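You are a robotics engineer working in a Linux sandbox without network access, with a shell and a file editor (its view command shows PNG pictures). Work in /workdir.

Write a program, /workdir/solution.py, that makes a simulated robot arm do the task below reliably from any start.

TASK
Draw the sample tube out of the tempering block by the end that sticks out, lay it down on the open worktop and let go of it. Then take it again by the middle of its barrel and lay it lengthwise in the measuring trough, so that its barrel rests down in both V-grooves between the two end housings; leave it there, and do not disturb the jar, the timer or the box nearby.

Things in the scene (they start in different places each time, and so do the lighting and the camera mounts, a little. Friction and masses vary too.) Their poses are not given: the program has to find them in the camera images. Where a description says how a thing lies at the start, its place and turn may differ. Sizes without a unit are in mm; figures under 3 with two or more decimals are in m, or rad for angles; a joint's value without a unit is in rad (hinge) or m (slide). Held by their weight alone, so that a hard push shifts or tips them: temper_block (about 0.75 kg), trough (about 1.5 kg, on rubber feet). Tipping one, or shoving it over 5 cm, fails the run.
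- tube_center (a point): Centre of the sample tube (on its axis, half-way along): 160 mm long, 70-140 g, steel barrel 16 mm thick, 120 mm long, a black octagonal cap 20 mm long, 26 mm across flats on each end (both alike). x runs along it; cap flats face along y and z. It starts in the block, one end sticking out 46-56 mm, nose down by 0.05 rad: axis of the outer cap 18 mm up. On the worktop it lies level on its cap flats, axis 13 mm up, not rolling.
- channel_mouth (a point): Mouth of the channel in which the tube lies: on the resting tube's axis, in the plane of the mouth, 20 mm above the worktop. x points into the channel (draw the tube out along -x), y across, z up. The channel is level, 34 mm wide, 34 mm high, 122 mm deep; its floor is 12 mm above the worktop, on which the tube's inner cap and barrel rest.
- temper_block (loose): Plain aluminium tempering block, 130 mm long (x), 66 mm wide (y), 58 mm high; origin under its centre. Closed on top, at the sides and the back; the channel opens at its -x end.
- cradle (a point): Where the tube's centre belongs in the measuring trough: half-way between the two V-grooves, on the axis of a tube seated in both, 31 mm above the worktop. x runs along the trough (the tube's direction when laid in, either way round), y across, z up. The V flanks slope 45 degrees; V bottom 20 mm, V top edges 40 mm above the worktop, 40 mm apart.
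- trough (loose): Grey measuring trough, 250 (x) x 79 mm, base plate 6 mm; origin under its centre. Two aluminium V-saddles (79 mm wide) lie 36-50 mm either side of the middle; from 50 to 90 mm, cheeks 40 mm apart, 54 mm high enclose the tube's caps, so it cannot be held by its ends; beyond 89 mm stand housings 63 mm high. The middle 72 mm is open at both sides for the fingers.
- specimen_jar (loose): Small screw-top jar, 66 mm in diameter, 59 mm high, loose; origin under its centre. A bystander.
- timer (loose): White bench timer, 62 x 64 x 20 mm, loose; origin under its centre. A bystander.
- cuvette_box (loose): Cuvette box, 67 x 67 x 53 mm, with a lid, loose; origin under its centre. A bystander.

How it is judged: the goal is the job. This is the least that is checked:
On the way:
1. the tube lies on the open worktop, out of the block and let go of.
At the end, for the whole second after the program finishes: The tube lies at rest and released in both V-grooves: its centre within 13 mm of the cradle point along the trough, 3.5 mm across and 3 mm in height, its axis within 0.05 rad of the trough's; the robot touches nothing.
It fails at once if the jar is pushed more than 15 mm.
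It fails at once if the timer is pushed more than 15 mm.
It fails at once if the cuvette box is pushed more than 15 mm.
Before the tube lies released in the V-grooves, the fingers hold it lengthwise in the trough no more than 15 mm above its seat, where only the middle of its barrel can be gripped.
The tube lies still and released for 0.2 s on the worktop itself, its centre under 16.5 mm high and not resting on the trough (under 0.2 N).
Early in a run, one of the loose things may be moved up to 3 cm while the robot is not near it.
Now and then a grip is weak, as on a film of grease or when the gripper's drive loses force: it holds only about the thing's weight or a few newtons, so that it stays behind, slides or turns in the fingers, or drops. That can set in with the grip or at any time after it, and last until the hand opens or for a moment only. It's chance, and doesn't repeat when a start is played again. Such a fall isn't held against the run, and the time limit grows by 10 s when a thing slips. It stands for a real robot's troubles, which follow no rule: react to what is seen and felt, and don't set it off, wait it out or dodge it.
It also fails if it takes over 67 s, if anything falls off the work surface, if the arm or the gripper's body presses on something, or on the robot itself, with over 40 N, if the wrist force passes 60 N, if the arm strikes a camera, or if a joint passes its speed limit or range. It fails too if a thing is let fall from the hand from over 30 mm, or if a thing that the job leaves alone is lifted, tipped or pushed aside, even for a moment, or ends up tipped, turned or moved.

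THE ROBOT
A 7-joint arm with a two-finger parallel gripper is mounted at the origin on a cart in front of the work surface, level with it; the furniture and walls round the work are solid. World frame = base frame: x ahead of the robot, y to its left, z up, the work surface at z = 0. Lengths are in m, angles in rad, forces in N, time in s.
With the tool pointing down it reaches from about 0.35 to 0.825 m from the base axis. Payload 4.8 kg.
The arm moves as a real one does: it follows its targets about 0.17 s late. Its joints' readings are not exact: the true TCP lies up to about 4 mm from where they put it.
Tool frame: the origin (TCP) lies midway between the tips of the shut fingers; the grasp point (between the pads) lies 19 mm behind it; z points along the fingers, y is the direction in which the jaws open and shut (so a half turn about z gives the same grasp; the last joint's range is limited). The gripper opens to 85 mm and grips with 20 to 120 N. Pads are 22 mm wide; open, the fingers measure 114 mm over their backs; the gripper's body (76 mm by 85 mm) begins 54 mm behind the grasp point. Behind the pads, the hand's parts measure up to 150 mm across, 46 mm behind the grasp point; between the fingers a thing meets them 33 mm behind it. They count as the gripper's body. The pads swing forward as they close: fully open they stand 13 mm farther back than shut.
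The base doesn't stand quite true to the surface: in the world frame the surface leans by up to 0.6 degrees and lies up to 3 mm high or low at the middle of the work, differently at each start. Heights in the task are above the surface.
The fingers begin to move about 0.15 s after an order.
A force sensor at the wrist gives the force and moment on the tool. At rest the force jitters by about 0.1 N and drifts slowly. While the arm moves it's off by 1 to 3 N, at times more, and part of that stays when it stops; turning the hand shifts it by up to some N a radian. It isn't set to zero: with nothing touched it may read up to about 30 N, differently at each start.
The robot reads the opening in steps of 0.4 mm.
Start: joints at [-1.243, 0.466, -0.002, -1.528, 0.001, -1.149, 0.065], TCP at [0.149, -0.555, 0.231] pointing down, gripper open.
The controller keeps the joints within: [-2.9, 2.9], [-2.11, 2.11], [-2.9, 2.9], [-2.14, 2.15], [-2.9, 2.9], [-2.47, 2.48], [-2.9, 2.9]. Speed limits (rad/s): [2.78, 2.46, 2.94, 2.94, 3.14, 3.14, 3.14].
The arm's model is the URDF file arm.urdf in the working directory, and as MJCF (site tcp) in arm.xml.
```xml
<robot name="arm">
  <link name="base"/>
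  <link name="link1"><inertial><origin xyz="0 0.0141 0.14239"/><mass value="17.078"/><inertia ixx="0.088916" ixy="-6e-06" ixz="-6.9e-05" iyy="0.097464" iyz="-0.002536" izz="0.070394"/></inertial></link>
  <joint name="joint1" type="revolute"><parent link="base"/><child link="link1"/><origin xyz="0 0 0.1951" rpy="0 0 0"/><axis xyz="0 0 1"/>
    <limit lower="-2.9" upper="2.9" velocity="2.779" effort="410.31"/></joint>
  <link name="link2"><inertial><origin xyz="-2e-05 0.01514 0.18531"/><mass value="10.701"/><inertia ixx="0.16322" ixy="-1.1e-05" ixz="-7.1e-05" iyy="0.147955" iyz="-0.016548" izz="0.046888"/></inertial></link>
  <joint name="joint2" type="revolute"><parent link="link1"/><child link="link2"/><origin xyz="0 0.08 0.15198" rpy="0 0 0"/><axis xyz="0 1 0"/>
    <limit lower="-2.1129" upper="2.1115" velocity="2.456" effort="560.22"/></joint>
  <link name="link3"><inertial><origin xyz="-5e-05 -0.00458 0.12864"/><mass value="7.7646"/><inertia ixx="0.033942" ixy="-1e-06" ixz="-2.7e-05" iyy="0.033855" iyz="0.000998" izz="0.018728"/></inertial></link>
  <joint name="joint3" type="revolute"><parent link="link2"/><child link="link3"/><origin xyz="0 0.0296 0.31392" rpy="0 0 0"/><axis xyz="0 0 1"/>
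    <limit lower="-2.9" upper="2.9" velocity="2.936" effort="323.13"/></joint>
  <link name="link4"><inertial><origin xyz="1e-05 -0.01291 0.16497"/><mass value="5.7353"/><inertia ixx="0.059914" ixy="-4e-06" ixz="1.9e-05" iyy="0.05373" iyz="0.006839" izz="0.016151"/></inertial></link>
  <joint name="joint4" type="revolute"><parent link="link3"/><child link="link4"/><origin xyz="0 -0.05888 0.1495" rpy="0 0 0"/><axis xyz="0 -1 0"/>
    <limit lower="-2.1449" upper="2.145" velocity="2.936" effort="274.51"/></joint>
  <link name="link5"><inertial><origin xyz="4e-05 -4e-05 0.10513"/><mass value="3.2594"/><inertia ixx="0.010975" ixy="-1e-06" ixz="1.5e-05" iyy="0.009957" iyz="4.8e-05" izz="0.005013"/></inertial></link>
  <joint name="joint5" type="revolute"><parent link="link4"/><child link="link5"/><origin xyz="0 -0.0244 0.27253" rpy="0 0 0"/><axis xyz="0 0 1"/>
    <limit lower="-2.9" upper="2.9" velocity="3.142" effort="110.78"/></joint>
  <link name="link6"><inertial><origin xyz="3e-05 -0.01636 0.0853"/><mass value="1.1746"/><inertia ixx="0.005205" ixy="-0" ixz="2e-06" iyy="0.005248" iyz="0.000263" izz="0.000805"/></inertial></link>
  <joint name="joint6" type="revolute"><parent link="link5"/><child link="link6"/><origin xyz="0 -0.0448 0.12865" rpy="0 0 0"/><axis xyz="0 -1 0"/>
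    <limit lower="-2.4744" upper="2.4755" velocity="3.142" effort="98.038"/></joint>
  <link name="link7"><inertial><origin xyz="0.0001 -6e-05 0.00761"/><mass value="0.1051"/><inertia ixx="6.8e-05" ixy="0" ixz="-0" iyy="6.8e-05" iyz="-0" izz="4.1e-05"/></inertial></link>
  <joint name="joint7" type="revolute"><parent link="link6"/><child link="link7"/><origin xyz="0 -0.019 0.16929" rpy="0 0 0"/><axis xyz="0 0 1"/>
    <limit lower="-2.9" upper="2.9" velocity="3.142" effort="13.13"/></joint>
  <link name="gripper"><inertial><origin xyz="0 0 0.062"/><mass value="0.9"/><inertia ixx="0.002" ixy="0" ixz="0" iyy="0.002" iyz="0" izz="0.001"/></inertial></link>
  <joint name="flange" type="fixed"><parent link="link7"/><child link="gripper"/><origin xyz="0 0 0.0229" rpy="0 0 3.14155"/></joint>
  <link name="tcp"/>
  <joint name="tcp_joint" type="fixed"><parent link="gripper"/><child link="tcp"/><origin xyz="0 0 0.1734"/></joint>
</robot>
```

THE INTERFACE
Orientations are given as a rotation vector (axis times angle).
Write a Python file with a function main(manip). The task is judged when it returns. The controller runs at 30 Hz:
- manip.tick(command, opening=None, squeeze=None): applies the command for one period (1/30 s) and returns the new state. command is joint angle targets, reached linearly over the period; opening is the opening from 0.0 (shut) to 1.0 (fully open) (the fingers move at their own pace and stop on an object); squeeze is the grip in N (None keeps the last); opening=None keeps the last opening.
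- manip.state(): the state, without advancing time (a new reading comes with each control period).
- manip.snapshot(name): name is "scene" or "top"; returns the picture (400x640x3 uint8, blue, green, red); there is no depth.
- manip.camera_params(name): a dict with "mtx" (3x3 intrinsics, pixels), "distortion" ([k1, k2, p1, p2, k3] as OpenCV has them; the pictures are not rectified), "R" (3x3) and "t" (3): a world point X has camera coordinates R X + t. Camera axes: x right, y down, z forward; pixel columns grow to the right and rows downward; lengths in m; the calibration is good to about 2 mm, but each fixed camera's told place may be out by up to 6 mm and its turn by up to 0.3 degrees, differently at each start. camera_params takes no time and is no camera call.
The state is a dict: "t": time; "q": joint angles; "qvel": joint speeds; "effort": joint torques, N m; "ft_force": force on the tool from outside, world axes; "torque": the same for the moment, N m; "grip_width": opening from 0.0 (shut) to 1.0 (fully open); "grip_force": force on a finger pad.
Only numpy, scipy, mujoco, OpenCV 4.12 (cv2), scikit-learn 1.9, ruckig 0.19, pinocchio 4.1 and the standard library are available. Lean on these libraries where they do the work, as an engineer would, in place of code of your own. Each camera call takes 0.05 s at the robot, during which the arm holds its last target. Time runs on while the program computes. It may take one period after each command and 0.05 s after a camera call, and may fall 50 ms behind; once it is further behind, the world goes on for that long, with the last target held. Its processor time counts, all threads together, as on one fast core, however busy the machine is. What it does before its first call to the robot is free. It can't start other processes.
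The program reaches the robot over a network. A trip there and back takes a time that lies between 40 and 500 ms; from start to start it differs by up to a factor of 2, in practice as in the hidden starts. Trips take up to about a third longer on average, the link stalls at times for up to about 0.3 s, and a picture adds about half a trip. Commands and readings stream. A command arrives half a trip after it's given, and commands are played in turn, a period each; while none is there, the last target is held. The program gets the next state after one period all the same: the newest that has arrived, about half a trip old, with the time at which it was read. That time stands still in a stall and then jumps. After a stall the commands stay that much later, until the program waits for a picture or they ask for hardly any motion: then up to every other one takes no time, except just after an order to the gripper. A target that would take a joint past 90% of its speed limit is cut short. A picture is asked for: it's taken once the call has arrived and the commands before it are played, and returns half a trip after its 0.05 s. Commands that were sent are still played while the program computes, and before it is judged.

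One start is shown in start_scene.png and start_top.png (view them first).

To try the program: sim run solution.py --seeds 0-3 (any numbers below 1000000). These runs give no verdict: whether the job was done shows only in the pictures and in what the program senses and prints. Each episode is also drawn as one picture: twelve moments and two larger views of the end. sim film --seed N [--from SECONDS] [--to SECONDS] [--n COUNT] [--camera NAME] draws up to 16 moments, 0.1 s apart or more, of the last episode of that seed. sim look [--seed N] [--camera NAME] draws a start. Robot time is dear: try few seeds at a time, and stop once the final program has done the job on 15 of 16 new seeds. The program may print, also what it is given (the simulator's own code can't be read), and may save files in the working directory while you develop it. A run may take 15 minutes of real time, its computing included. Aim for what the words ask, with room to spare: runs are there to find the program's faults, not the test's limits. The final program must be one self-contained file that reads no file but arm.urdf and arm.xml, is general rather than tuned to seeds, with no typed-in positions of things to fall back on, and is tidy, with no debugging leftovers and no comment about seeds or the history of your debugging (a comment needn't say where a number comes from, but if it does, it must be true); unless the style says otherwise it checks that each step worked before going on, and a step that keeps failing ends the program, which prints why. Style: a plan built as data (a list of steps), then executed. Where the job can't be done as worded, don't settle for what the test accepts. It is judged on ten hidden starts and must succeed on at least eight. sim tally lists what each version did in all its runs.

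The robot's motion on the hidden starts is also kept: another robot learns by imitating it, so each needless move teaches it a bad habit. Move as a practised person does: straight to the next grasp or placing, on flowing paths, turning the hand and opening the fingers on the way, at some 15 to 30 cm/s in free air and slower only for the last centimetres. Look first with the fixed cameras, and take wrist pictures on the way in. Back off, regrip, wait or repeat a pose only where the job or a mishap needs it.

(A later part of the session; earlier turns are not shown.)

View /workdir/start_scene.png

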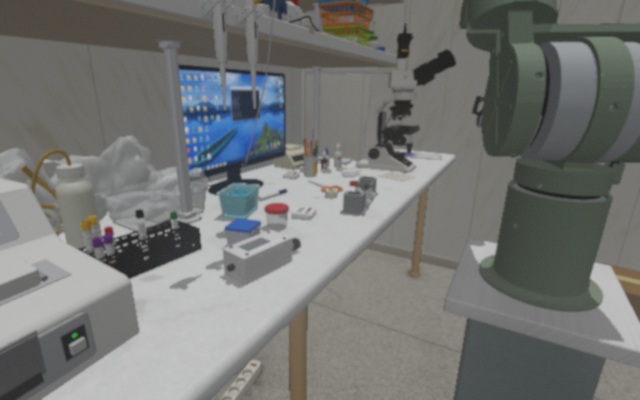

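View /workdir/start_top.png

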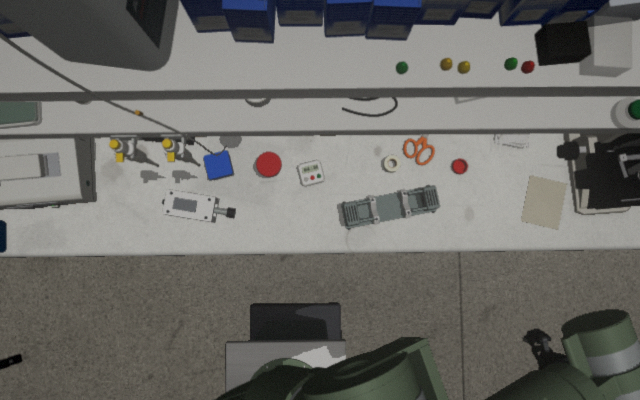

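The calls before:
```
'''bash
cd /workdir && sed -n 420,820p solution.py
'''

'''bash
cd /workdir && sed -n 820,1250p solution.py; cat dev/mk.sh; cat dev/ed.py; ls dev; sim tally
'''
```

```text
        step = 0.007 / max(np.abs(corners[:, :2]).max() for corners, _ in kind.look)
        if near is None:
            area, turns = WORK_AREA, np.arange(0, max(kind.period, step), step)
        else:
            area = near[:2] + [[-0.04], [0.04]]
            turns = near[2] + (np.arange(-0.4, 0.41, step) if kind.period else np.zeros(1))
        best = 0.0, near
        for place in self.search(kind.look, kind.layer, kind.level, kind.grain, area, turns, 4):
            moves = PLANE_MOVES[:3 if kind.period else 2]
            score, pose = self.fit(kind.look, placed(place), moves, kind.layer, slack=round(kind.grain / 0.0006))
            if score > best[0]:
                best = score, place_of(pose)
            if score > 0.68:
                break
        return best

    def shows_caps(self, tube, count):
        """Whether the tube's first cap, or each of the two that is in view, is much darker than the barrel."""
        xs = np.array([[0.004, 0, -0.004, -0.016], [-0.144, -0.140, -0.136, -0.124]])[:count]
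        pixels = self.camera.project(carried(xs[..., None] * [1, 0, 0], tube)).astype(np.float32)
        grey = cv2.remap(self.layers["grey"], pixels, None, cv2.INTER_LINEAR)
        in_view = cv2.remap(self.free, pixels, None, cv2.INTER_NEAREST).all(1)
        return in_view.any() and (grey[:, :3].mean(1) < 0.6 * grey[:, 3])[in_view].all()

    def worktop_front(self, limit):
        """The x of the worktop's near edge: the strongest step from dark to bright short of a limit."""
        xs, ys = np.arange(limit - 0.2, limit, 0.002), np.arange(*WORK_AREA[:, 1], 0.005)
        level = np.log(self.plan_view(self.layers["grey"], xs, ys, 0.0) + 0.1)
        return xs[3 + np.argmax(np.median(level[:, 6:] - level[:, :-6], axis=0))]


# ---------------------------------------------------------------- what lies where

class Bench:
    def __init__(self):
        self.places = {}
        self.tube = None
        self.front = None

    def survey(self, picture, names=KINDS):
        """Finds the things, or follows them from where they were; one that is hidden keeps its place."""
        for name in names:
            score, place = picture.locate(KINDS[name], self.places.get(name))
            if score > (SURE_FIT if name in self.places else GOOD_FIT):
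                self.places[name] = place
            elif name not in self.places:
                raise Stuck(f"the {name} is not to be seen")
        if self.front is None:
            self.front = picture.worktop_front(min(self.places[name][0] for name in ("block", "trough")) - 0.02)

    def in_frame(self, name, points):
        place = self.places[name]
        return (points[..., :2] - place[:2]) @ rot2(place[2])

    def outward(self):
        """The yaw in which the tube is drawn."""
        return wrap(self.places["block"][2] + np.pi)

    def sticking_out(self, tube):
        """How far the leading end of the tube stands out beyond the plane of the mouth."""
        return -self.in_frame("block", tube)[0] - BLOCK_HALF + 0.010

    def in_block(self, tube):
        x, y = self.in_frame("block", along(tube, -0.150))
        return -BLOCK_HALF - 0.003 < x < BLOCK_HALF and abs(y) < 0.017

    def in_trough(self, tube):
        x, y = self.in_frame("trough", along(tube, -CAP_TO_MIDDLE))
        return abs(x) < 0.012 and abs(y) < 0.0035 and abs(wrap(tube[3] - self.places["trough"][2], np.pi)) < 0.05

    def beside(self, name, points):
        """For each solid of a thing: the level distance of the points from it, and its height."""
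        solids = np.array(KINDS[name].solids) / 1000
        excess = np.abs(self.in_frame(name, points)[..., None, :] - solids[:, :2]) - solids[:, 2:4] + solids[:, 4:5]
        distance = np.linalg.norm(np.maximum(excess, 0), axis=-1) + np.minimum(excess.max(-1), 0) - solids[:, 4]
        return distance, solids[:, 5]

    def clearance(self, points, but=None):
        """The least distance from the points to the things; negative within one."""
        points = points.reshape(-1, 3)
        least = 0.05
        for name in self.places.keys() - {but}:
            near = points[(np.abs(self.in_frame(name, points)) < [0.15, 0.06]).all(1) & (points[:, 2] < 0.09)]
            level, height = self.beside(name, near)
            above = near[:, 2:] - height
            outside = np.hypot(np.maximum(level, 0), np.maximum(above, 0))
            least = (outside + np.minimum(np.maximum(level, above), 0)).min(initial=least)
        return least

    def resting(self, place):
        """The tube at a place, sunk as far as what is under it allows."""
        tube = placed(place)
        if self.in_trough(tube):
            return placed(place, SEATED_Z)
        points = carried(TUBE_POINTS, tube)
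        floor = TUBE_RADII.copy()
        for name in self.places:
            level, height = self.beside(name, points)
            if name == "block" and self.in_block(tube):
                height = np.array([0.012])
            floor = np.maximum(floor, TUBE_RADII + np.where(level < 0.003, height, 0).max(1))
        slopes = np.linspace(-0.5, 0.5, 101)
        middles = (floor - np.outer(slopes, TUBE_XS + CAP_TO_MIDDLE)).max(1)
        best = np.argmin(middles + 1e-3 * np.abs(slopes))
        return placed(place, middles[best] + slopes[best] * CAP_TO_MIDDLE, -np.arctan(slopes[best]))

    def find_stored_tube(self, picture):
        """Looks for the end that sticks out of the block. Returns the agreement and the tube's pose."""
        block, outward = self.places["block"], self.outward()
        lane = block[:2] + np.outer([0.105, 0.200], heading(outward))
        area = np.array([lane.min(0) - 0.015, lane.max(0) + 0.015])
        place = picture.search(tube_look(40), "grey", STORED_Z, 0.003, area, [outward], 1)[0]
        length = self.sticking_out(placed(place))
        look = tube_look(np.clip(1000 * length - 12, 25, 135))
        if length < 0.075:
            score, tube = picture.fit(look, placed(place, STORED_Z, STORED_PITCH), PLANE_MOVES[:2])
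        else:
            score, tube = picture.fit(look, self.resting(place))
        return score * (self.in_block(tube) and picture.shows_caps(tube, 1)), tube

    def find_free_tube(self, picture, anywhere=True):
        """Looks for the whole tube at the trough, or anywhere. Returns the agreement and the tube's pose."""
        centred = [(corners + [CAP_TO_MIDDLE, 0, 0], shade) for corners, shade in tube_look()]
        turns = self.outward() + np.arange(-1.6, 1.6, 0.08)
        areas = [self.places["trough"][:2] + [[-0.04], [0.04]]] + [WORK_AREA] * anywhere
        best = 0.0, None
        for place in (place for area in areas for place in picture.search(centred, "grey", 0.02, 0.004, area, turns, 3)):
            if self.beside("block", place)[0].min() < 0.03:
                continue
            _, tube = picture.fit(tube_look(), along(placed(place, 0.025), CAP_TO_MIDDLE))
            score, tube = picture.fit(tube_look(), self.resting(place_of(tube)))
            if score > best[0] and picture.shows_caps(tube, 2):
                best = score, tube
            if best[0] > 0.8:
                break
        return best

    def find_tube(self, picture):
        """A tube lying before the mouth can pass for a stored one, so once it has been handled the
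        whole tube is looked for first."""
        finders = [self.find_stored_tube, self.find_free_tube]
        for find in finders if self.tube is None else reversed(finders):
            score, tube = find(picture)
            if score > SURE_FIT:
                return tube
        raise Mishap("the tube is not to be seen")


# ---------------------------------------------------------------- paths

class Leg(NamedTuple):
    via: np.ndarray       # one pose, or several to be passed in turn
    speed: float
    blend: float = 0.0    # the next leg sets in this far before the end
    accel: float = 0.7


def descent(goal, speed=0.07, blend=0.0):
    """A leg that brakes gently: the shoulder overshoots and then sticks if it is stopped short."""
    return Leg(goal, speed, blend, accel=0.2)


def progress(length, speed, accel):
    """The distance covered after each period of a jerk-limited move from rest to rest."""
    request, move = ruckig.InputParameter(1), ruckig.Trajectory(1)
    request.current_position, request.target_position = [0.0], [length]
    request.max_velocity, request.max_acceleration, request.max_jerk = [speed], [accel], [7 * accel]
    ruckig.Ruckig(1).calculate(request, move)
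    times = np.minimum(np.arange(1, move.duration / PERIOD + 1) * PERIOD, move.duration)
    return np.array([move.at_time(time)[0][0] for time in times])


def path(start, legs):
    """One pose per period. The legs overlap in time, which rounds the corners between them."""
    moves, begin, at = [], 0, start
    for leg in legs:
        via = np.vstack([at, leg.via])
        steps = np.diff(via, axis=0)
        lengths = np.maximum(np.linalg.norm(steps[:, :3], axis=1), 0.2 * np.abs(steps[:, 3:]).max(1))
        marks = np.r_[0, np.cumsum(lengths + 1e-6)]
        covered = progress(marks[-1], leg.speed, leg.accel)
        moves.append((begin, np.array([np.interp(covered, marks, column) for column in via.T]).T - at))
        begin += int(np.searchsorted(covered, marks[-1] - leg.blend - 1e-9))
        at = via[-1]
    ticks = np.arange(max(first + len(move) for first, move in moves))
    return start + sum(move[np.clip(ticks - first, 0, len(move) - 1)] * (ticks >= first)[:, None]
                       for first, move in moves)


def clearest(options, clearance, what, wanted=MARGIN):
    """The first of the options with room to spare, or else the one with the most room."""
    room, best = -np.inf, None
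    for option in options:
        value = clearance(option)
        if value >= wanted:
            return option
        if value > room + 0.001:
            room, best = value, option
    if room < 0:
        raise Stuck(f"there is no room to {what}")
    return best


def shelf_lean(pose):
    """The roll towards the robot that keeps the wrist's motor away from the shelf."""
    motor = 0.147 * max(0.0, -np.sin(np.arctan2(pose[1], pose[0]) + 0.07)) + 0.052
    excess = pose[0] + motor - np.interp(pose[1], SHELF_Y, SHELF_X)
    return -np.sin(pose[3]) * max(excess, 0.0) / WRIST_HEIGHT


def aloft(pose, z):
    """The pose at another height, leaning clear of the shelf."""
    return placed(place_of(pose), z, pose[4], shelf_lean(pose))


def plan_cap_grip(bench):
    """The hand's pose on the cap and its gap, leaning away from a thing that stands close."""
    upright = changed(bench.tube, pitch=-STORED_PITCH)
    lean = shelf_lean(upright)
    options = [(upright + [0, 0, 0, 0, 0, roll], gap) for roll in (lean, max(lean, 0.1), 0.18, 0.25)
               for gap in (GAP, NARROW_GAP)]
    return clearest(options, lambda option: bench.clearance(carried(hand_points(option[1]), option[0]), "block"),
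                    "grip the cap")


def drawing(bench, grip, beyond, swing, rise):
    """The hand's poses while the inner cap runs down the middle of the channel to some way beyond the
    mouth, and the tube takes on the pitch for laying it down. The outer cap swings aside and rises
    by the given shares of what the barrel's play allows."""
    outward = bench.outward()
    start = bench.sticking_out(bench.tube) - 0.150
    pulls = np.linspace(start, 0.010 + beyond, 30)[1:]
    share = (pulls - start) / (pulls[-1] - start)
    freedom = np.minimum(BARREL_PLAY / np.maximum(-pulls, 1e-3), 0.33)
    pitches = np.interp(share, (0.25, 1), (bench.tube[4], LAY_PITCH))
    inner = np.zeros((len(pulls), 6))
    inner[:, :2] = bench.places["block"][:2] + np.outer(BLOCK_HALF + pulls, heading(outward))
    inner[:, 2:5] = np.c_[np.full(len(pulls), CHANNEL_Z), outward + swing * freedom, -rise * freedom if rise else pitches]
    hands = along(inner, 2 * CAP_TO_MIDDLE) + [0, 0, 0, 0, grip[4] - bench.tube[4], grip[5]]
    level = grip + np.outer(pulls - start, np.r_[heading(outward), 0, 0, 0, 0])
    return level + (hands - level) * smoothstep((pulls - start) / min(0.04, pulls[-1] - start))[:, None]


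def plan_draw(bench, grip):
    """The leg that draws the tube: straight if the lane is free, else bending round or over what is in it."""
    tube = carried(TUBE_RIMS, np.r_[0, 0, 0, 0, bench.tube[4] - grip[4], 0])
    points = np.vstack([hand_points(0.026), tube])
    bends = [(0, 0)] + [(side * share, rise * share) for share in (0.3, 0.5, 0.75, 1.0)
                        for side, rise in ((-1, 0), (1, 0), (0, 1), (-1, 1), (1, 1))]
    options = (Leg(drawing(bench, grip, beyond, *bend), 0.06 if any(bend) else NEAR, 0.003)
               for bend in bends for beyond in (0.018, 0.013, 0.008))
    return clearest(options, lambda leg: bench.clearance(carried(points, leg.via), "block"), "draw the tube out")


def plan_spot(bench, start):
    """The tube's nearest pose on the worktop between block and trough at which both grips have room."""
    hand = carried(hand_points(GAP), np.r_[0, 0, 0, 0, LAY_PITCH - STORED_PITCH, 0])
    points = np.vstack([TUBE_RIMS] + [hand - [back, 0, 0] for back in (0, 0.035, CAP_TO_MIDDLE)])
    shifts = np.array(list(itertools.product(np.arange(-0.3, 0.26, 0.01), np.arange(-0.12, 0.121, 0.01),
                                             (0, -0.2, 0.2, -0.4, 0.4, 0.8, 1.2, 1.57))))
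    shifts = shifts[np.argsort(np.linalg.norm(shifts * [1, 1, 0.15], axis=1))]
    spots = np.zeros((len(shifts), 6))
    spots[:, :2] = start[:2] + shifts[:, :2] @ rot2(start[3]).T
    spots[:, 2], spots[:, 3] = LYING_Z, start[3] + shifts[:, 2]
    axes = carried(TUBE_POINTS[::4], spots)
    ys = sorted(bench.places[name][1] for name in ("block", "trough"))
    fits = ((axes[..., :2] > [bench.front + 0.025, ys[0]]) & (axes[..., :2] < [SHELF_X[1], ys[1]])).all((1, 2))
    for name in bench.places:
        fits[fits] = bench.beside(name, axes[fits])[0].min((1, 2)) > 0.006
    return clearest(spots[fits], lambda spot: bench.clearance(carried(points, spot)), "lay the tube down",
                    wanted=MARGIN - 0.001)


def plan_transfer(bench, start, goal, points, direct=True):
    """Legs to a goal: straight if that is clear, else up, across and down, as round as there is room for."""
    ends = min(bench.clearance(carried(points, pose)) for pose in ((start, goal) if direct else (start,)))
    options = [[descent(goal)]] if direct else []
    for share in (0.85, 0.6, 0.4, 0.15):
        options.append([Leg(aloft(start, max(start[2], CARRY_Z)), BRISK, share * max(CARRY_Z - start[2], 0)),
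                        Leg(aloft(goal, CARRY_Z), TRAVEL, 0.015), descent(goal)])

    def room(legs):
        return bench.clearance(carried(points, path(start, legs[:2])[::2]))

    return clearest(options, room, "carry the tube", wanted=min(1.5 * MARGIN, ends - 0.001))


# ---------------------------------------------------------------- the arm

class Arm:
    TOOL = np.diag([1.0, -1.0, -1.0])     # from the hand's frame to the tool's
    DRIVEN = [0, 1, 3, 4, 5, 6]           # joint 3 only swings the elbow out for a near reach

    def __init__(self, manip):
        self.manip = manip
        self.model = mujoco.MjModel.from_xml_path("arm.xml")
        self.data = mujoco.MjData(self.model)
        self.offset = np.zeros(3)         # from the top camera's frame to that of the joints' readings
        self.state = manip.state()
        self.fresh = True                 # whether the last period brought a new state
        self.unloaded = self.state["ft_force"].copy()
        self.held_at = None               # where the hand last was with the tube in it
        self.q = np.array(self.state["q"], float)
        self.pose = self.felt_pose()

    def forward(self, q):
        self.data.qpos[:] = q
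        mujoco.mj_kinematics(self.model, self.data)
        frame = self.data.site_xmat[0].reshape(3, 3) @ self.TOOL
        return self.data.site_xpos[0] + HOLD_DEPTH * frame[:, 2], frame

    def felt_pose(self):
        point, frame = self.forward(self.state["q"])
        return np.r_[point - self.offset, Rotation.from_matrix(frame).as_euler("ZYX")]

    def link_pose(self, name, q):
        self.forward(q)
        body = self.data.body(name)
        return np.r_[body.xpos, Rotation.from_matrix(body.xmat.reshape(3, 3)).as_euler("ZYX")]

    def bodies(self, q):
        """Convex bodies round the forearm, the wrist, the hand's shaft and its knuckles."""
        parts = [("link5", post(60, (-220, 66), 1)),
                 ("link6", hull([(u, y, v) for y in (-38, 134) for u, v in ring(55)], 1)),
                 ("link6", post(43, (0, 290), 1, y=-19)),
                 ("gripper", cuboid((-20, 20), (-72, 72), (55, 130), 1, 1))]
        return [carried(look[0][0], self.link_pose(name, q)) for name, look in parts]

    def solve(self, pose, q):
        point, frame = pose[:3] + self.offset, orientation(pose)
        span = np.linalg.norm(point + WRIST_HEIGHT * frame[:, 2] - [0, 0, 0.347])
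        q, jacobian = q.copy(), np.zeros((6, 7))
        q[2] = -0.085 * np.logaddexp(0, (0.435 - span) / 0.01)
        for _ in range(30):
            at, turned = self.forward(q)
            error = np.r_[point - at, Rotation.from_matrix(frame @ turned.T).as_rotvec()]
            if np.abs(error).max() < 2e-5:
                break
            mujoco.mj_comPos(self.model, self.data)
            mujoco.mj_jac(self.model, self.data, jacobian[:3], jacobian[3:], at, self.model.site_bodyid[0])
            q[self.DRIVEN] += np.clip(np.linalg.solve(jacobian[:, self.DRIVEN], error), -0.3, 0.3)
        if np.abs(error).max() > 1e-3 or (np.abs(q) > self.model.jnt_range[:, 1] - 0.02).any():
            raise Stuck("the hand's path is out of the arm's reach")
        return q

    def set_offset(self, offset):
        self.pose = self.pose + np.r_[self.offset - offset, 0, 0, 0]
        self.offset = offset

    def gap(self):
        return self.state["grip_width"] * FULL_GAP

    def tick(self, pose=None, gap=None, squeeze=None):
        if pose is not None:
            self.q, self.pose = self.solve(pose, self.q), pose
        before = self.state["t"]
        self.state = self.manip.tick(self.q, opening=None if gap is None else gap / FULL_GAP, squeeze=squeeze)
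        self.fresh = self.state["t"] > before

    def wait_for(self, done, seconds):
        for _ in range(round(seconds / PERIOD)):
            if done():
                return True
            self.tick()
        return done()

    def settle(self):
        """Waits until the arm has caught up with its target."""
        self.wait_for(lambda: np.abs(self.state["qvel"]).max() < 0.03
                      and np.linalg.norm((self.felt_pose() - self.pose)[:3]) < 0.002, 1.5)

    def move(self, legs, gap=None, holding=None, feeling=0):
        """Follows the legs, setting the gap on the way. A bump is a mishap, and so is the loss of what is
        held. On the last legs, as many as feeling says, the grip is light, so that the tube gives way rather
        than presses, and the hand stops at the first touch. Returns whether there was one."""
        if holding is None:
            self.unloaded = self.state["ft_force"].copy()
        poses, loads = path(self.pose, legs), []
        feel_from = len(path(self.pose, legs[:-feeling])) if feeling else np.inf
        for index, pose in enumerate(poses):
            self.tick(pose, gap if index == 0 else None, LIGHT_GRIP if index == feel_from - 5 else None)
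            if holding and self.gap() < holding[0]:
                self.brake(poses[index:])
                raise Mishap("the tube slipped out of the fingers")
            if holding:
                self.held_at = self.felt_pose()
            loads.append([self.state["ft_force"] / TOUCH_FORCE, self.state["torque"] / TOUCH_TORQUE])
            if index >= feel_from and self.touching(loads):
                self.hold_here()
                return True
            if np.linalg.norm(self.state["ft_force"] - self.unloaded) > BUMP_FORCE:
                self.recoil(poses[:index + 1])
                raise Mishap("the hand bumped into something")
            if index >= feel_from:
                self.wait_for(lambda: self.fresh, 0.5)
        return False

    def touching(self, loads):
        """Whether the load has jumped; the sensor is noisier while the arm moves fast."""
        jumps = np.linalg.norm(loads[-2:] - np.median(loads[-14:-4], axis=0), axis=2).max(1)
        noise = 1 + np.abs(self.state["qvel"]).max() / 0.15
```

```text
        noise = 1 + np.abs(self.state["qvel"]).max() / 0.15
        return jumps.min() > noise or jumps[-1] > 2 * noise

    def hold_here(self):
        """Takes back what the target has run on below the hand."""
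        self.tick(changed(self.pose, z=max(self.felt_pose()[2] - self.pose[2], 0)))

    def brake(self, poses):
        for index in np.cumsum(np.linspace(0.9, 0.1, 7)):
            self.tick(np.array([np.interp(index, np.arange(len(poses)), column) for column in poses.T]))

    def recoil(self, poses):
        """Goes back along the poses passed, to a little before where the hand has got to."""
        reached = np.argmin(np.linalg.norm(poses[:, :3] - self.felt_pose()[:3], axis=1))
        for pose in np.linspace(self.pose, poses[max(reached - 2, 0)], 5)[1:]:
            self.tick(pose)
        self.settle()

    def close(self, squeeze, widths, what):
        """Shuts the fingers and checks that they have stopped on something of the right width."""
        start, gaps = self.gap(), [np.inf] * 2

        def stopped():
            if self.fresh:
                gaps.append(self.gap())
            return gaps[-1] < start - 0.003 and gaps[-3] - gaps[-1] < 0.0005

        self.tick(gap=0.0, squeeze=squeeze)
        self.wait_for(stopped, 2.0)
        if not widths[0] < self.gap() < widths[1]:
            raise Mishap(f"the fingers closed to {1000 * self.gap():.0f} mm, not on {what}")
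        self.held_at = self.felt_pose()

    def renew_weak_grip(self, squeeze, widths, what):
        """Grips afresh if the fingers have lost their force."""
        if self.state["grip_force"] < squeeze / 2:
            gap = self.gap() + 0.010
            self.tick(gap=gap)
            self.opened(gap)
            self.close(squeeze, widths, what)

    def opened(self, gap):
        if not self.wait_for(lambda: self.gap() > gap - 0.003, 2.0):
            raise Mishap("the fingers did not open")


# ---------------------------------------------------------------- the steps

class Job:
    def __init__(self, manip):
        self.manip = manip
        self.arm = Arm(manip)
        self.bench = Bench()
        self.top, self.scene = Camera(manip, "top"), Camera(manip, "scene")
        self.empty_scene = None       # the scene camera's picture without the hand
        self.block_in_scene = None    # the block's pose by the scene camera
        self.block_shift = None       # and how far that camera saw it from where the top camera did
        self.calibrated = False
        self.tube_seen = False        # whether the top camera has shown the tube where it now lies
        self.in_hand = None           # the tube's pose in the hand's frame
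        self.laid = False             # whether the hand has brought the tube down to its seat
        self.home = self.arm.pose

    # Looking

    def snapshot(self, name):
        image = self.manip.snapshot(name)
        self.arm.state = self.manip.state()
        return image

    def top_picture(self):
        image = self.snapshot("top")
        return Picture(self.top, image, self.arm.bodies(self.arm.state["q"]))

    def scene_picture(self):
        return Picture(self.scene, self.snapshot("scene"))

    def look_round(self):
        """Finds the things and the tube."""
        bench = self.bench
        top, scene = self.top_picture(), self.scene_picture()
        if self.calibrated:
            self.follow_block(scene)
        bench.survey(top)
        bench.tube, self.tube_seen = bench.find_tube(top), True
        if not self.calibrated:
            block, self.empty_scene = placed(bench.places["block"]), scene
            score, self.block_shift = scene.shift_of(block_look(False), block)
            if score < GOOD_FIT:
                raise Mishap("the scene camera does not show the block")
            self.block_in_scene = scene.fit(block_look(False), block, PLANE_MOVES[:2], slack=9)[1]

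    def follow_block(self, scene):
        """Carries over any move of the block that the scene camera shows. That camera sees a shift well
        and a turn poorly, so only a clear turn counts."""
        before = self.block_in_scene
        score, now = scene.fit(block_look(False), before, PLANE_MOVES[:2], slack=18)
        turned_score, turned = scene.fit(block_look(False), now)
        if turned_score > score + 0.04 and abs(turned[3] - now[3]) > 0.05:
            score, now = turned_score, turned
        if score < GOOD_FIT:
            raise Mishap("the block is not to be seen")
        move = place_of(now - before)
        if np.linalg.norm(move) > 0.0035:
            self.block_in_scene = now
            self.bench.places["block"] = self.bench.places["block"] + move

    def calibrate(self, top_image, scene):
        """Finds the offset between the top camera's frame and the joints' readings. That camera shows
        the wrist; the scene camera shows the hand beside the block, which also gives the height."""
        arm, q = self.arm, self.arm.state["q"]
        wrist, hand = arm.link_pose("link6", q), arm.felt_pose() + np.r_[arm.offset, 0, 0, 0]
        look = [((carried(corners, hand) - wrist[:3]) @ orientation(wrist), shade)
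                for corners, shade in reversed(hand_look(arm.gap()))] + wrist_look()
        score, seen = Picture(self.top, top_image, arm.bodies(q)[:1]).fit(look, wrist, PLANE_MOVES[:2], slack=7)
        offset, spread = ((wrist - seen)[:3], 0.001) if score > GOOD_FIT else (np.zeros(3), 0.004)
        doubt = np.diag([spread, spread, 0.003]) ** 2
        score, hand_shift = scene.shift_of(hand_look(arm.gap()), hand, self.empty_scene)
        if score < GOOD_FIT:
            raise Mishap("the hand is not to be seen")
        axes = self.scene.across(self.block_in_scene[:3])
        gain = doubt @ axes.T @ np.linalg.inv(axes @ doubt @ axes.T + np.diag([0.0015, 0.0007]) ** 2)
        arm.set_offset(offset + gain @ (self.block_shift - hand_shift - axes @ offset))
        self.calibrated = True

    def go_and_view(self, tube, closely=False):
        """Takes the hand the short way to where the top camera can see past it: the whole of a tube and
        its surroundings, or closely, from above its barrel, only the leading end."""
        arm = self.arm
        yaw = np.clip(arm.pose[3], -2.0, 0.0)
        aside = [placed([*(reach * heading(azimuth)), yaw], LOOKOUT_Z)
                 for reach in (0.39, 0.43, 0.48) for azimuth in np.arange(-1.2, 0.2, 0.1)]
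        options = [(pose, 0.175, 0.035) for pose in sorted(aside, key=lambda pose: np.linalg.norm((pose - arm.pose)[:2]))]
        if closely:
            above = [aloft(changed(along(tube, -back), pitch=-0.1), CARRY_Z) for back in (0.07, 0.09, 0.11)]
            options = [(pose, 0.05, 0.012) for pose in above] + options
        for pose, length, half_width in options:
            view = np.array([[x, y, 0] for x in np.linspace(-length, 0.02, 8) for y in (-half_width, half_width)])
            columns, rows = np.clip(self.top.project(carried(view, tube)).astype(int), 0, [639, 399]).T
            if self.top.free_of(arm.bodies(arm.solve(pose, arm.q)))[rows, columns].all():
                arm.move([Leg(aloft(arm.pose, max(arm.pose[2], CARRY_Z)), BRISK, 0.03), Leg(pose, TRAVEL)])
                return arm.settle()
        raise Stuck("the arm hides the tube from everywhere")

    # Drawing the tube

    def reach_for_cap(self):
        grip, gap = plan_cap_grip(self.bench)
        self.arm.move([Leg(grip + [0, 0, HOVER_Z - grip[2], 0, 0, 0], TRAVEL)], gap=gap)
        self.arm.settle()

    def take_aim(self):
        """Looks again from above the cap: at the hand itself, and for things that have been moved."""
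        bench = self.bench
        scene, top_image = self.scene_picture(), self.snapshot("top")
        if not self.calibrated:
            self.calibrate(top_image, scene)
        stored, yaw = bench.in_frame("block", bench.tube), bench.outward()
        self.follow_block(scene)
        block = bench.places["block"]
        bench.tube = np.r_[block[:2] + rot2(block[2]) @ stored, bench.tube[2:] + [0, bench.outward() - yaw, 0, 0]]
        bench.survey(Picture(self.top, top_image, self.arm.bodies(self.arm.state["q"])), KINDS.keys() - {"block"})

    def grip_cap(self):
        arm = self.arm
        grip, gap = plan_cap_grip(self.bench)
        above = grip + [0, 0, arm.pose[2] - grip[2], 0, 0, 0]
        arm.move([Leg(above, BRISK, 0.008), descent(grip, NEAR)], gap=gap)
        arm.settle()
        arm.close(FIRM_GRIP, CAP_WIDTHS, "the cap")
        arm.renew_weak_grip(FIRM_GRIP, CAP_WIDTHS, "the cap")
        self.in_hand = np.r_[0, 0, 0, 0, self.bench.tube[4] - grip[4], 0]
        self.tube_seen = False

    def draw_out_and_lay_down(self):
        self.lay_down([plan_draw(self.bench, self.arm.pose)], CAP_WIDTHS)

    def lay_down(self, legs, widths):
        """Goes on from the legs to a free spot, and lowers the tube until its far cap is felt to land."""
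        bench, arm = self.bench, self.arm
        start = legs[-1].via[-1] if legs else arm.pose
        bench.tube = plan_spot(bench, along(start, self.in_hand[0]))
        down = changed(along(bench.tube, -self.in_hand[0]), pitch=LAY_PITCH - self.in_hand[4])
        head_start = -LAY_PITCH * (2 * CAP_TO_MIDDLE - self.in_hand[0])
        points = np.vstack([hand_points(arm.gap()), carried(TUBE_RIMS, self.in_hand)])
        *transfer, last = plan_transfer(bench, start, changed(down, z=head_start + 0.004), points)
        legs = legs + transfer + [last._replace(blend=0.001), descent(changed(down, z=0.003), CREEP)]
        arm.move(legs, holding=widths, feeling=1)

    def let_go(self):
        """Opens the fingers, and meanwhile checks that the block has stayed behind."""
        self.arm.tick(gap=GAP)
        self.in_hand = None
        self.follow_block(self.scene_picture())
        self.arm.opened(GAP)
        if self.bench.in_block(self.bench.tube):
            raise Mishap("the block came along with the tube")

    # Taking it by the middle

    def middle_grip(self, pitch):
        return changed(along(self.bench.tube, -CAP_TO_MIDDLE), pitch=pitch)

    def slide_to_middle(self):
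        self.arm.move([Leg(self.middle_grip(self.arm.pose[4]), BRISK)])

    def reach_for_middle(self):
        """Comes down on a tube that has been found lying somewhere."""
        bench = self.bench
        grips = [along(self.middle_grip(0.0), shift) for shift in (0, -0.01, 0.01)]
        options = [(grip, gap) for grip in grips for gap in (GAP, NARROW_GAP, 0.028)]
        grip, gap = clearest(options, lambda option: bench.clearance(carried(hand_points(option[1]), option[0])),
                             "grip the barrel", wanted=0.005)
        if grip[2] > 0.02:
            grip = aloft(grip, grip[2])
        self.arm.move([Leg(aloft(grip, max(HOVER_Z, grip[2] + 0.04)), TRAVEL, 0.02), descent(grip, NEAR)],
                      gap=gap)

    def grip_barrel(self):
        """Grips, and sees from above where the tube is in the hand and where the trough now stands."""
        bench, arm = self.bench, self.arm
        arm.settle()
        arm.close(LIGHT_GRIP, BARREL_WIDTHS, "the barrel")
        top, hand = self.top_picture(), arm.felt_pose()
        ahead = (bench.tube - hand)[:2] @ heading(hand[3])
        expected = np.r_[hand[:2] + ahead * heading(hand[3]), bench.tube[2], hand[3], bench.tube[4], 0]
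        score, cap = top.fit(tube_look(35), expected, PLANE_MOVES[:2], slack=3 if self.tube_seen else 9)
        if score > 0.6:
            ahead, aside = (cap - hand)[:2] @ rot2(hand[3])
            if abs(ahead - CAP_TO_MIDDLE) > 0.015 or abs(aside) > 0.008 or bench.in_block(cap):
                raise Mishap("the tube is not where it was laid")
            arm.set_offset(arm.offset - np.r_[aside * heading(hand[3] + np.pi / 2), 0])
        elif not self.tube_seen:
            raise Mishap("the tube's cap is not to be seen")
        bench.survey(top, ["trough"])
        arm.renew_weak_grip(LIGHT_GRIP, BARREL_WIDTHS, "the barrel")
        self.in_hand = np.r_[ahead, 0, 0, 0, bench.tube[4] - arm.pose[4], 0]
        self.tube_seen = self.laid = False

    # Laying it in the trough

    def lay_in_trough(self):
        bench, arm = self.bench, self.arm
        x, y, yaw = bench.places["trough"]
        cradle = placed([x, y, wrap(yaw - bench.outward(), np.pi) + bench.outward()], SEATED_Z)
        seat = changed(along(cradle, CAP_TO_MIDDLE - self.in_hand[0]), pitch=SEAT_PITCH - self.in_hand[4])
        seat = aloft(seat, seat[2])
        points = np.vstack([hand_points(arm.gap()), carried(TUBE_RIMS, self.in_hand)])
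        above = changed(seat, z=0.010)
        if bench.in_trough(bench.tube):
            *carry, last = Leg(changed(above, z=0.004), NEAR), descent(above)
        else:
            *carry, last = plan_transfer(bench, arm.pose, above, points, direct=False)
        legs = carry + [last._replace(blend=0.001), descent(changed(seat, z=-0.008), CREEP)]
        bench.tube = along(cradle, CAP_TO_MIDDLE)
        try:
            arm.move(legs, holding=BARREL_WIDTHS, feeling=2)
        finally:
            self.laid = np.linalg.norm((arm.felt_pose() - seat)[:3]) < 0.014
        if not self.laid:
            raise Mishap("the tube caught on something above the V-grooves")

    def release(self):
        self.arm.tick(gap=NARROW_GAP)
        self.in_hand = None
        self.arm.opened(NARROW_GAP)

    def withdraw_and_check(self):
        bench = self.bench
        self.go_and_view(bench.tube)
        top = self.top_picture()
        bench.survey(top, ["trough"])
        score, tube = bench.find_free_tube(top, anywhere=False)
        if score < GOOD_FIT or not bench.in_trough(tube):
            raise Mishap("the tube does not lie in the V-grooves")

    # After a mishap

    def put_down(self):
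        """Lays a tube that is still held back on the worktop."""
        if not self.bench.in_block(along(self.arm.pose, self.in_hand[0])):
            self.lay_down([], BARREL_WIDTHS)

    def back_off(self):
        """Lets go, and rises to where the top camera can see the end of the tube."""
        arm, bench = self.arm, self.bench
        if self.in_hand is not None:
            bench.tube = placed(place_of(along(arm.held_at, self.in_hand[0])), LYING_Z)
            self.in_hand = None
        if 0.005 < arm.gap() < NARROW_GAP - 0.003:
            arm.tick(gap=NARROW_GAP)
            arm.opened(NARROW_GAP)
        self.go_and_view(placed(place_of(bench.tube), bench.tube[2]), closely=True)

    def step_aside(self):
        self.go_and_view(self.bench.tube)

    def go_home(self):
        self.arm.move([Leg(aloft(self.arm.pose, LOOKOUT_Z), BRISK, 0.05), Leg(self.home, TRAVEL)])
        self.arm.settle()


# ---------------------------------------------------------------- the plan

DRAW = [Job.reach_for_cap, Job.take_aim, Job.grip_cap, Job.draw_out_and_lay_down, Job.let_go, Job.slide_to_middle]
PLACE = [Job.grip_barrel, Job.lay_in_trough, Job.release, Job.withdraw_and_check]


def make_plan(job):
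    """The steps that remain, from where the tube has been found."""
    bench = job.bench
    if bench.in_block(bench.tube):
        return DRAW + PLACE
    if job.laid and bench.in_trough(bench.tube):
        return []
    return [Job.reach_for_middle] + PLACE


def make_recovery(job, failed, times):
    """The steps that lead from a mishap to a fresh look."""
    if not job.calibrated:
        return [Job.go_home, Job.look_round]
    if failed is Job.look_round:
        return [Job.step_aside if times == 1 else Job.go_home, Job.look_round]
    if job.in_hand is not None and job.arm.gap() > BARREL_WIDTHS[0] and failed is not Job.put_down:
        return [Job.put_down, Job.back_off, Job.look_round]
    return [Job.back_off, Job.look_round]


def main(manip):
    job = Job(manip)
    plan, failures = [Job.look_round], Counter()
    while plan:
        step, *plan = plan
        try:
            step(job)
            if step is Job.look_round:
                plan, failures[step] = make_plan(job), 0
        except Mishap as mishap:
            print(f"{step.__name__}: {mishap}")
            failures[step] += 1
            if failures[step] == MAX_TRIES:
                print(f"Giving up: {step.__name__} has failed {MAX_TRIES} times.")
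                return
            plan = make_recovery(job, step, failures[step])
        except Stuck as reason:
            print(f"Giving up at {step.__name__}: {reason}.")
            return
    print("The tube lies in the V-grooves.")
(cat solution.py; echo "TOUCH=$1"; echo "INJECT=${2:-dict()}"; cat dev/trace.py dev/rec.py) > dev/x.py
s=open('solution.py').read()
def R(a,b):
    global s
    assert s.count(a)>=1,a
    s=s.replace(a,b)
def W(): open('solution.py','w').write(s)
def SEC(a,b,new):
    global s
    i=s.index(a); j=s.index(b,i); s=s[:i]+new+s[j:]
avg.py
benches.pkl
ed.py
explore.py
id.py
id2.py
look_top_0.png
look_top_1.png
look_top_10.png
look_top_11.png
look_top_12.png
look_top_13.png
look_top_14.png
look_top_15.png
look_top_16.png
look_top_17.png
look_top_18.png
look_top_19.png
look_top_2.png
look_top_20.png
look_top_21.png
look_top_22.png
look_top_23.png
look_top_24.png
look_top_25.png
look_top_26.png
look_top_27.png
look_top_28.png
look_top_29.png
look_top_3.png
look_top_30.png
look_top_31.png
look_top_32.png
look_top_33.png
look_top_34.png
look_top_35.png
look_top_36.png
look_top_37.png
look_top_38.png
look_top_39.png
look_top_4.png
look_top_40.png
look_top_41.png
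look_top_42.png
look_top_43.png
look_top_44.png
look_top_45.png
look_top_46.png
look_top_47.png
look_top_48.png
look_top_49.png
look_top_5.png
look_top_50.png
look_top_51.png
look_top_52.png
look_top_53.png
look_top_54.png
look_top_55.png
look_top_56.png
look_top_57.png
look_top_6.png
look_top_7.png
look_top_8.png
look_top_9.png
looks.pkl
mk.sh
mkcams.py
motion.py
p1_models.py
p2_vision.py
pics.py
poses0.pkl
poses1.pkl
probe.py
probe_0.pkl
rec.py
run_0.pkl
run_1.pkl
run_10.pkl
run_2.pkl
run_3.pkl
run_4.pkl
run_5.pkl
run_6.pkl
run_7.pkl
run_8.pkl
run_9.pkl
show.py
t1.py
t10.py
t11.py
t12.py
t13.py
t14.py
t2.py
t3.py
t4.py
t5.py
t6.py
t7.py
t8.py
t9.py
trace.py
util.py
vision.py
x.py
version 1, dev/probe.py: 1 runs, on seeds 7; peak wrist force 0 N, highest fall 0 mm, largest shift of a thing to be left alone 0 mm
version 2, dev/x.py: 1 runs, on seeds 3; peak wrist force 68 N, highest fall 0 mm, largest shift of a thing to be left alone 0 mm
version 3, dev/x.py: 2 runs, on seeds 3-4; peak wrist force 83 N, highest fall 15 mm, largest shift of a thing to be left alone 0 mm
version 4, dev/x.py: 2 runs, on seeds 3-4; peak wrist force 64 N, highest fall 0 mm, largest shift of a thing to be left alone 0 mm
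version 5, dev/x.py: 3 runs, on seeds 0-2; peak wrist force 48 N, highest fall 0 mm, largest shift of a thing to be left alone 0 mm
version 6, dev/x.py: 3 runs, on seeds 14,33,48; peak wrist force 14 N, highest fall 0 mm, largest shift of a thing to be left alone 0 mm
The program as it stands hasn't run.
```

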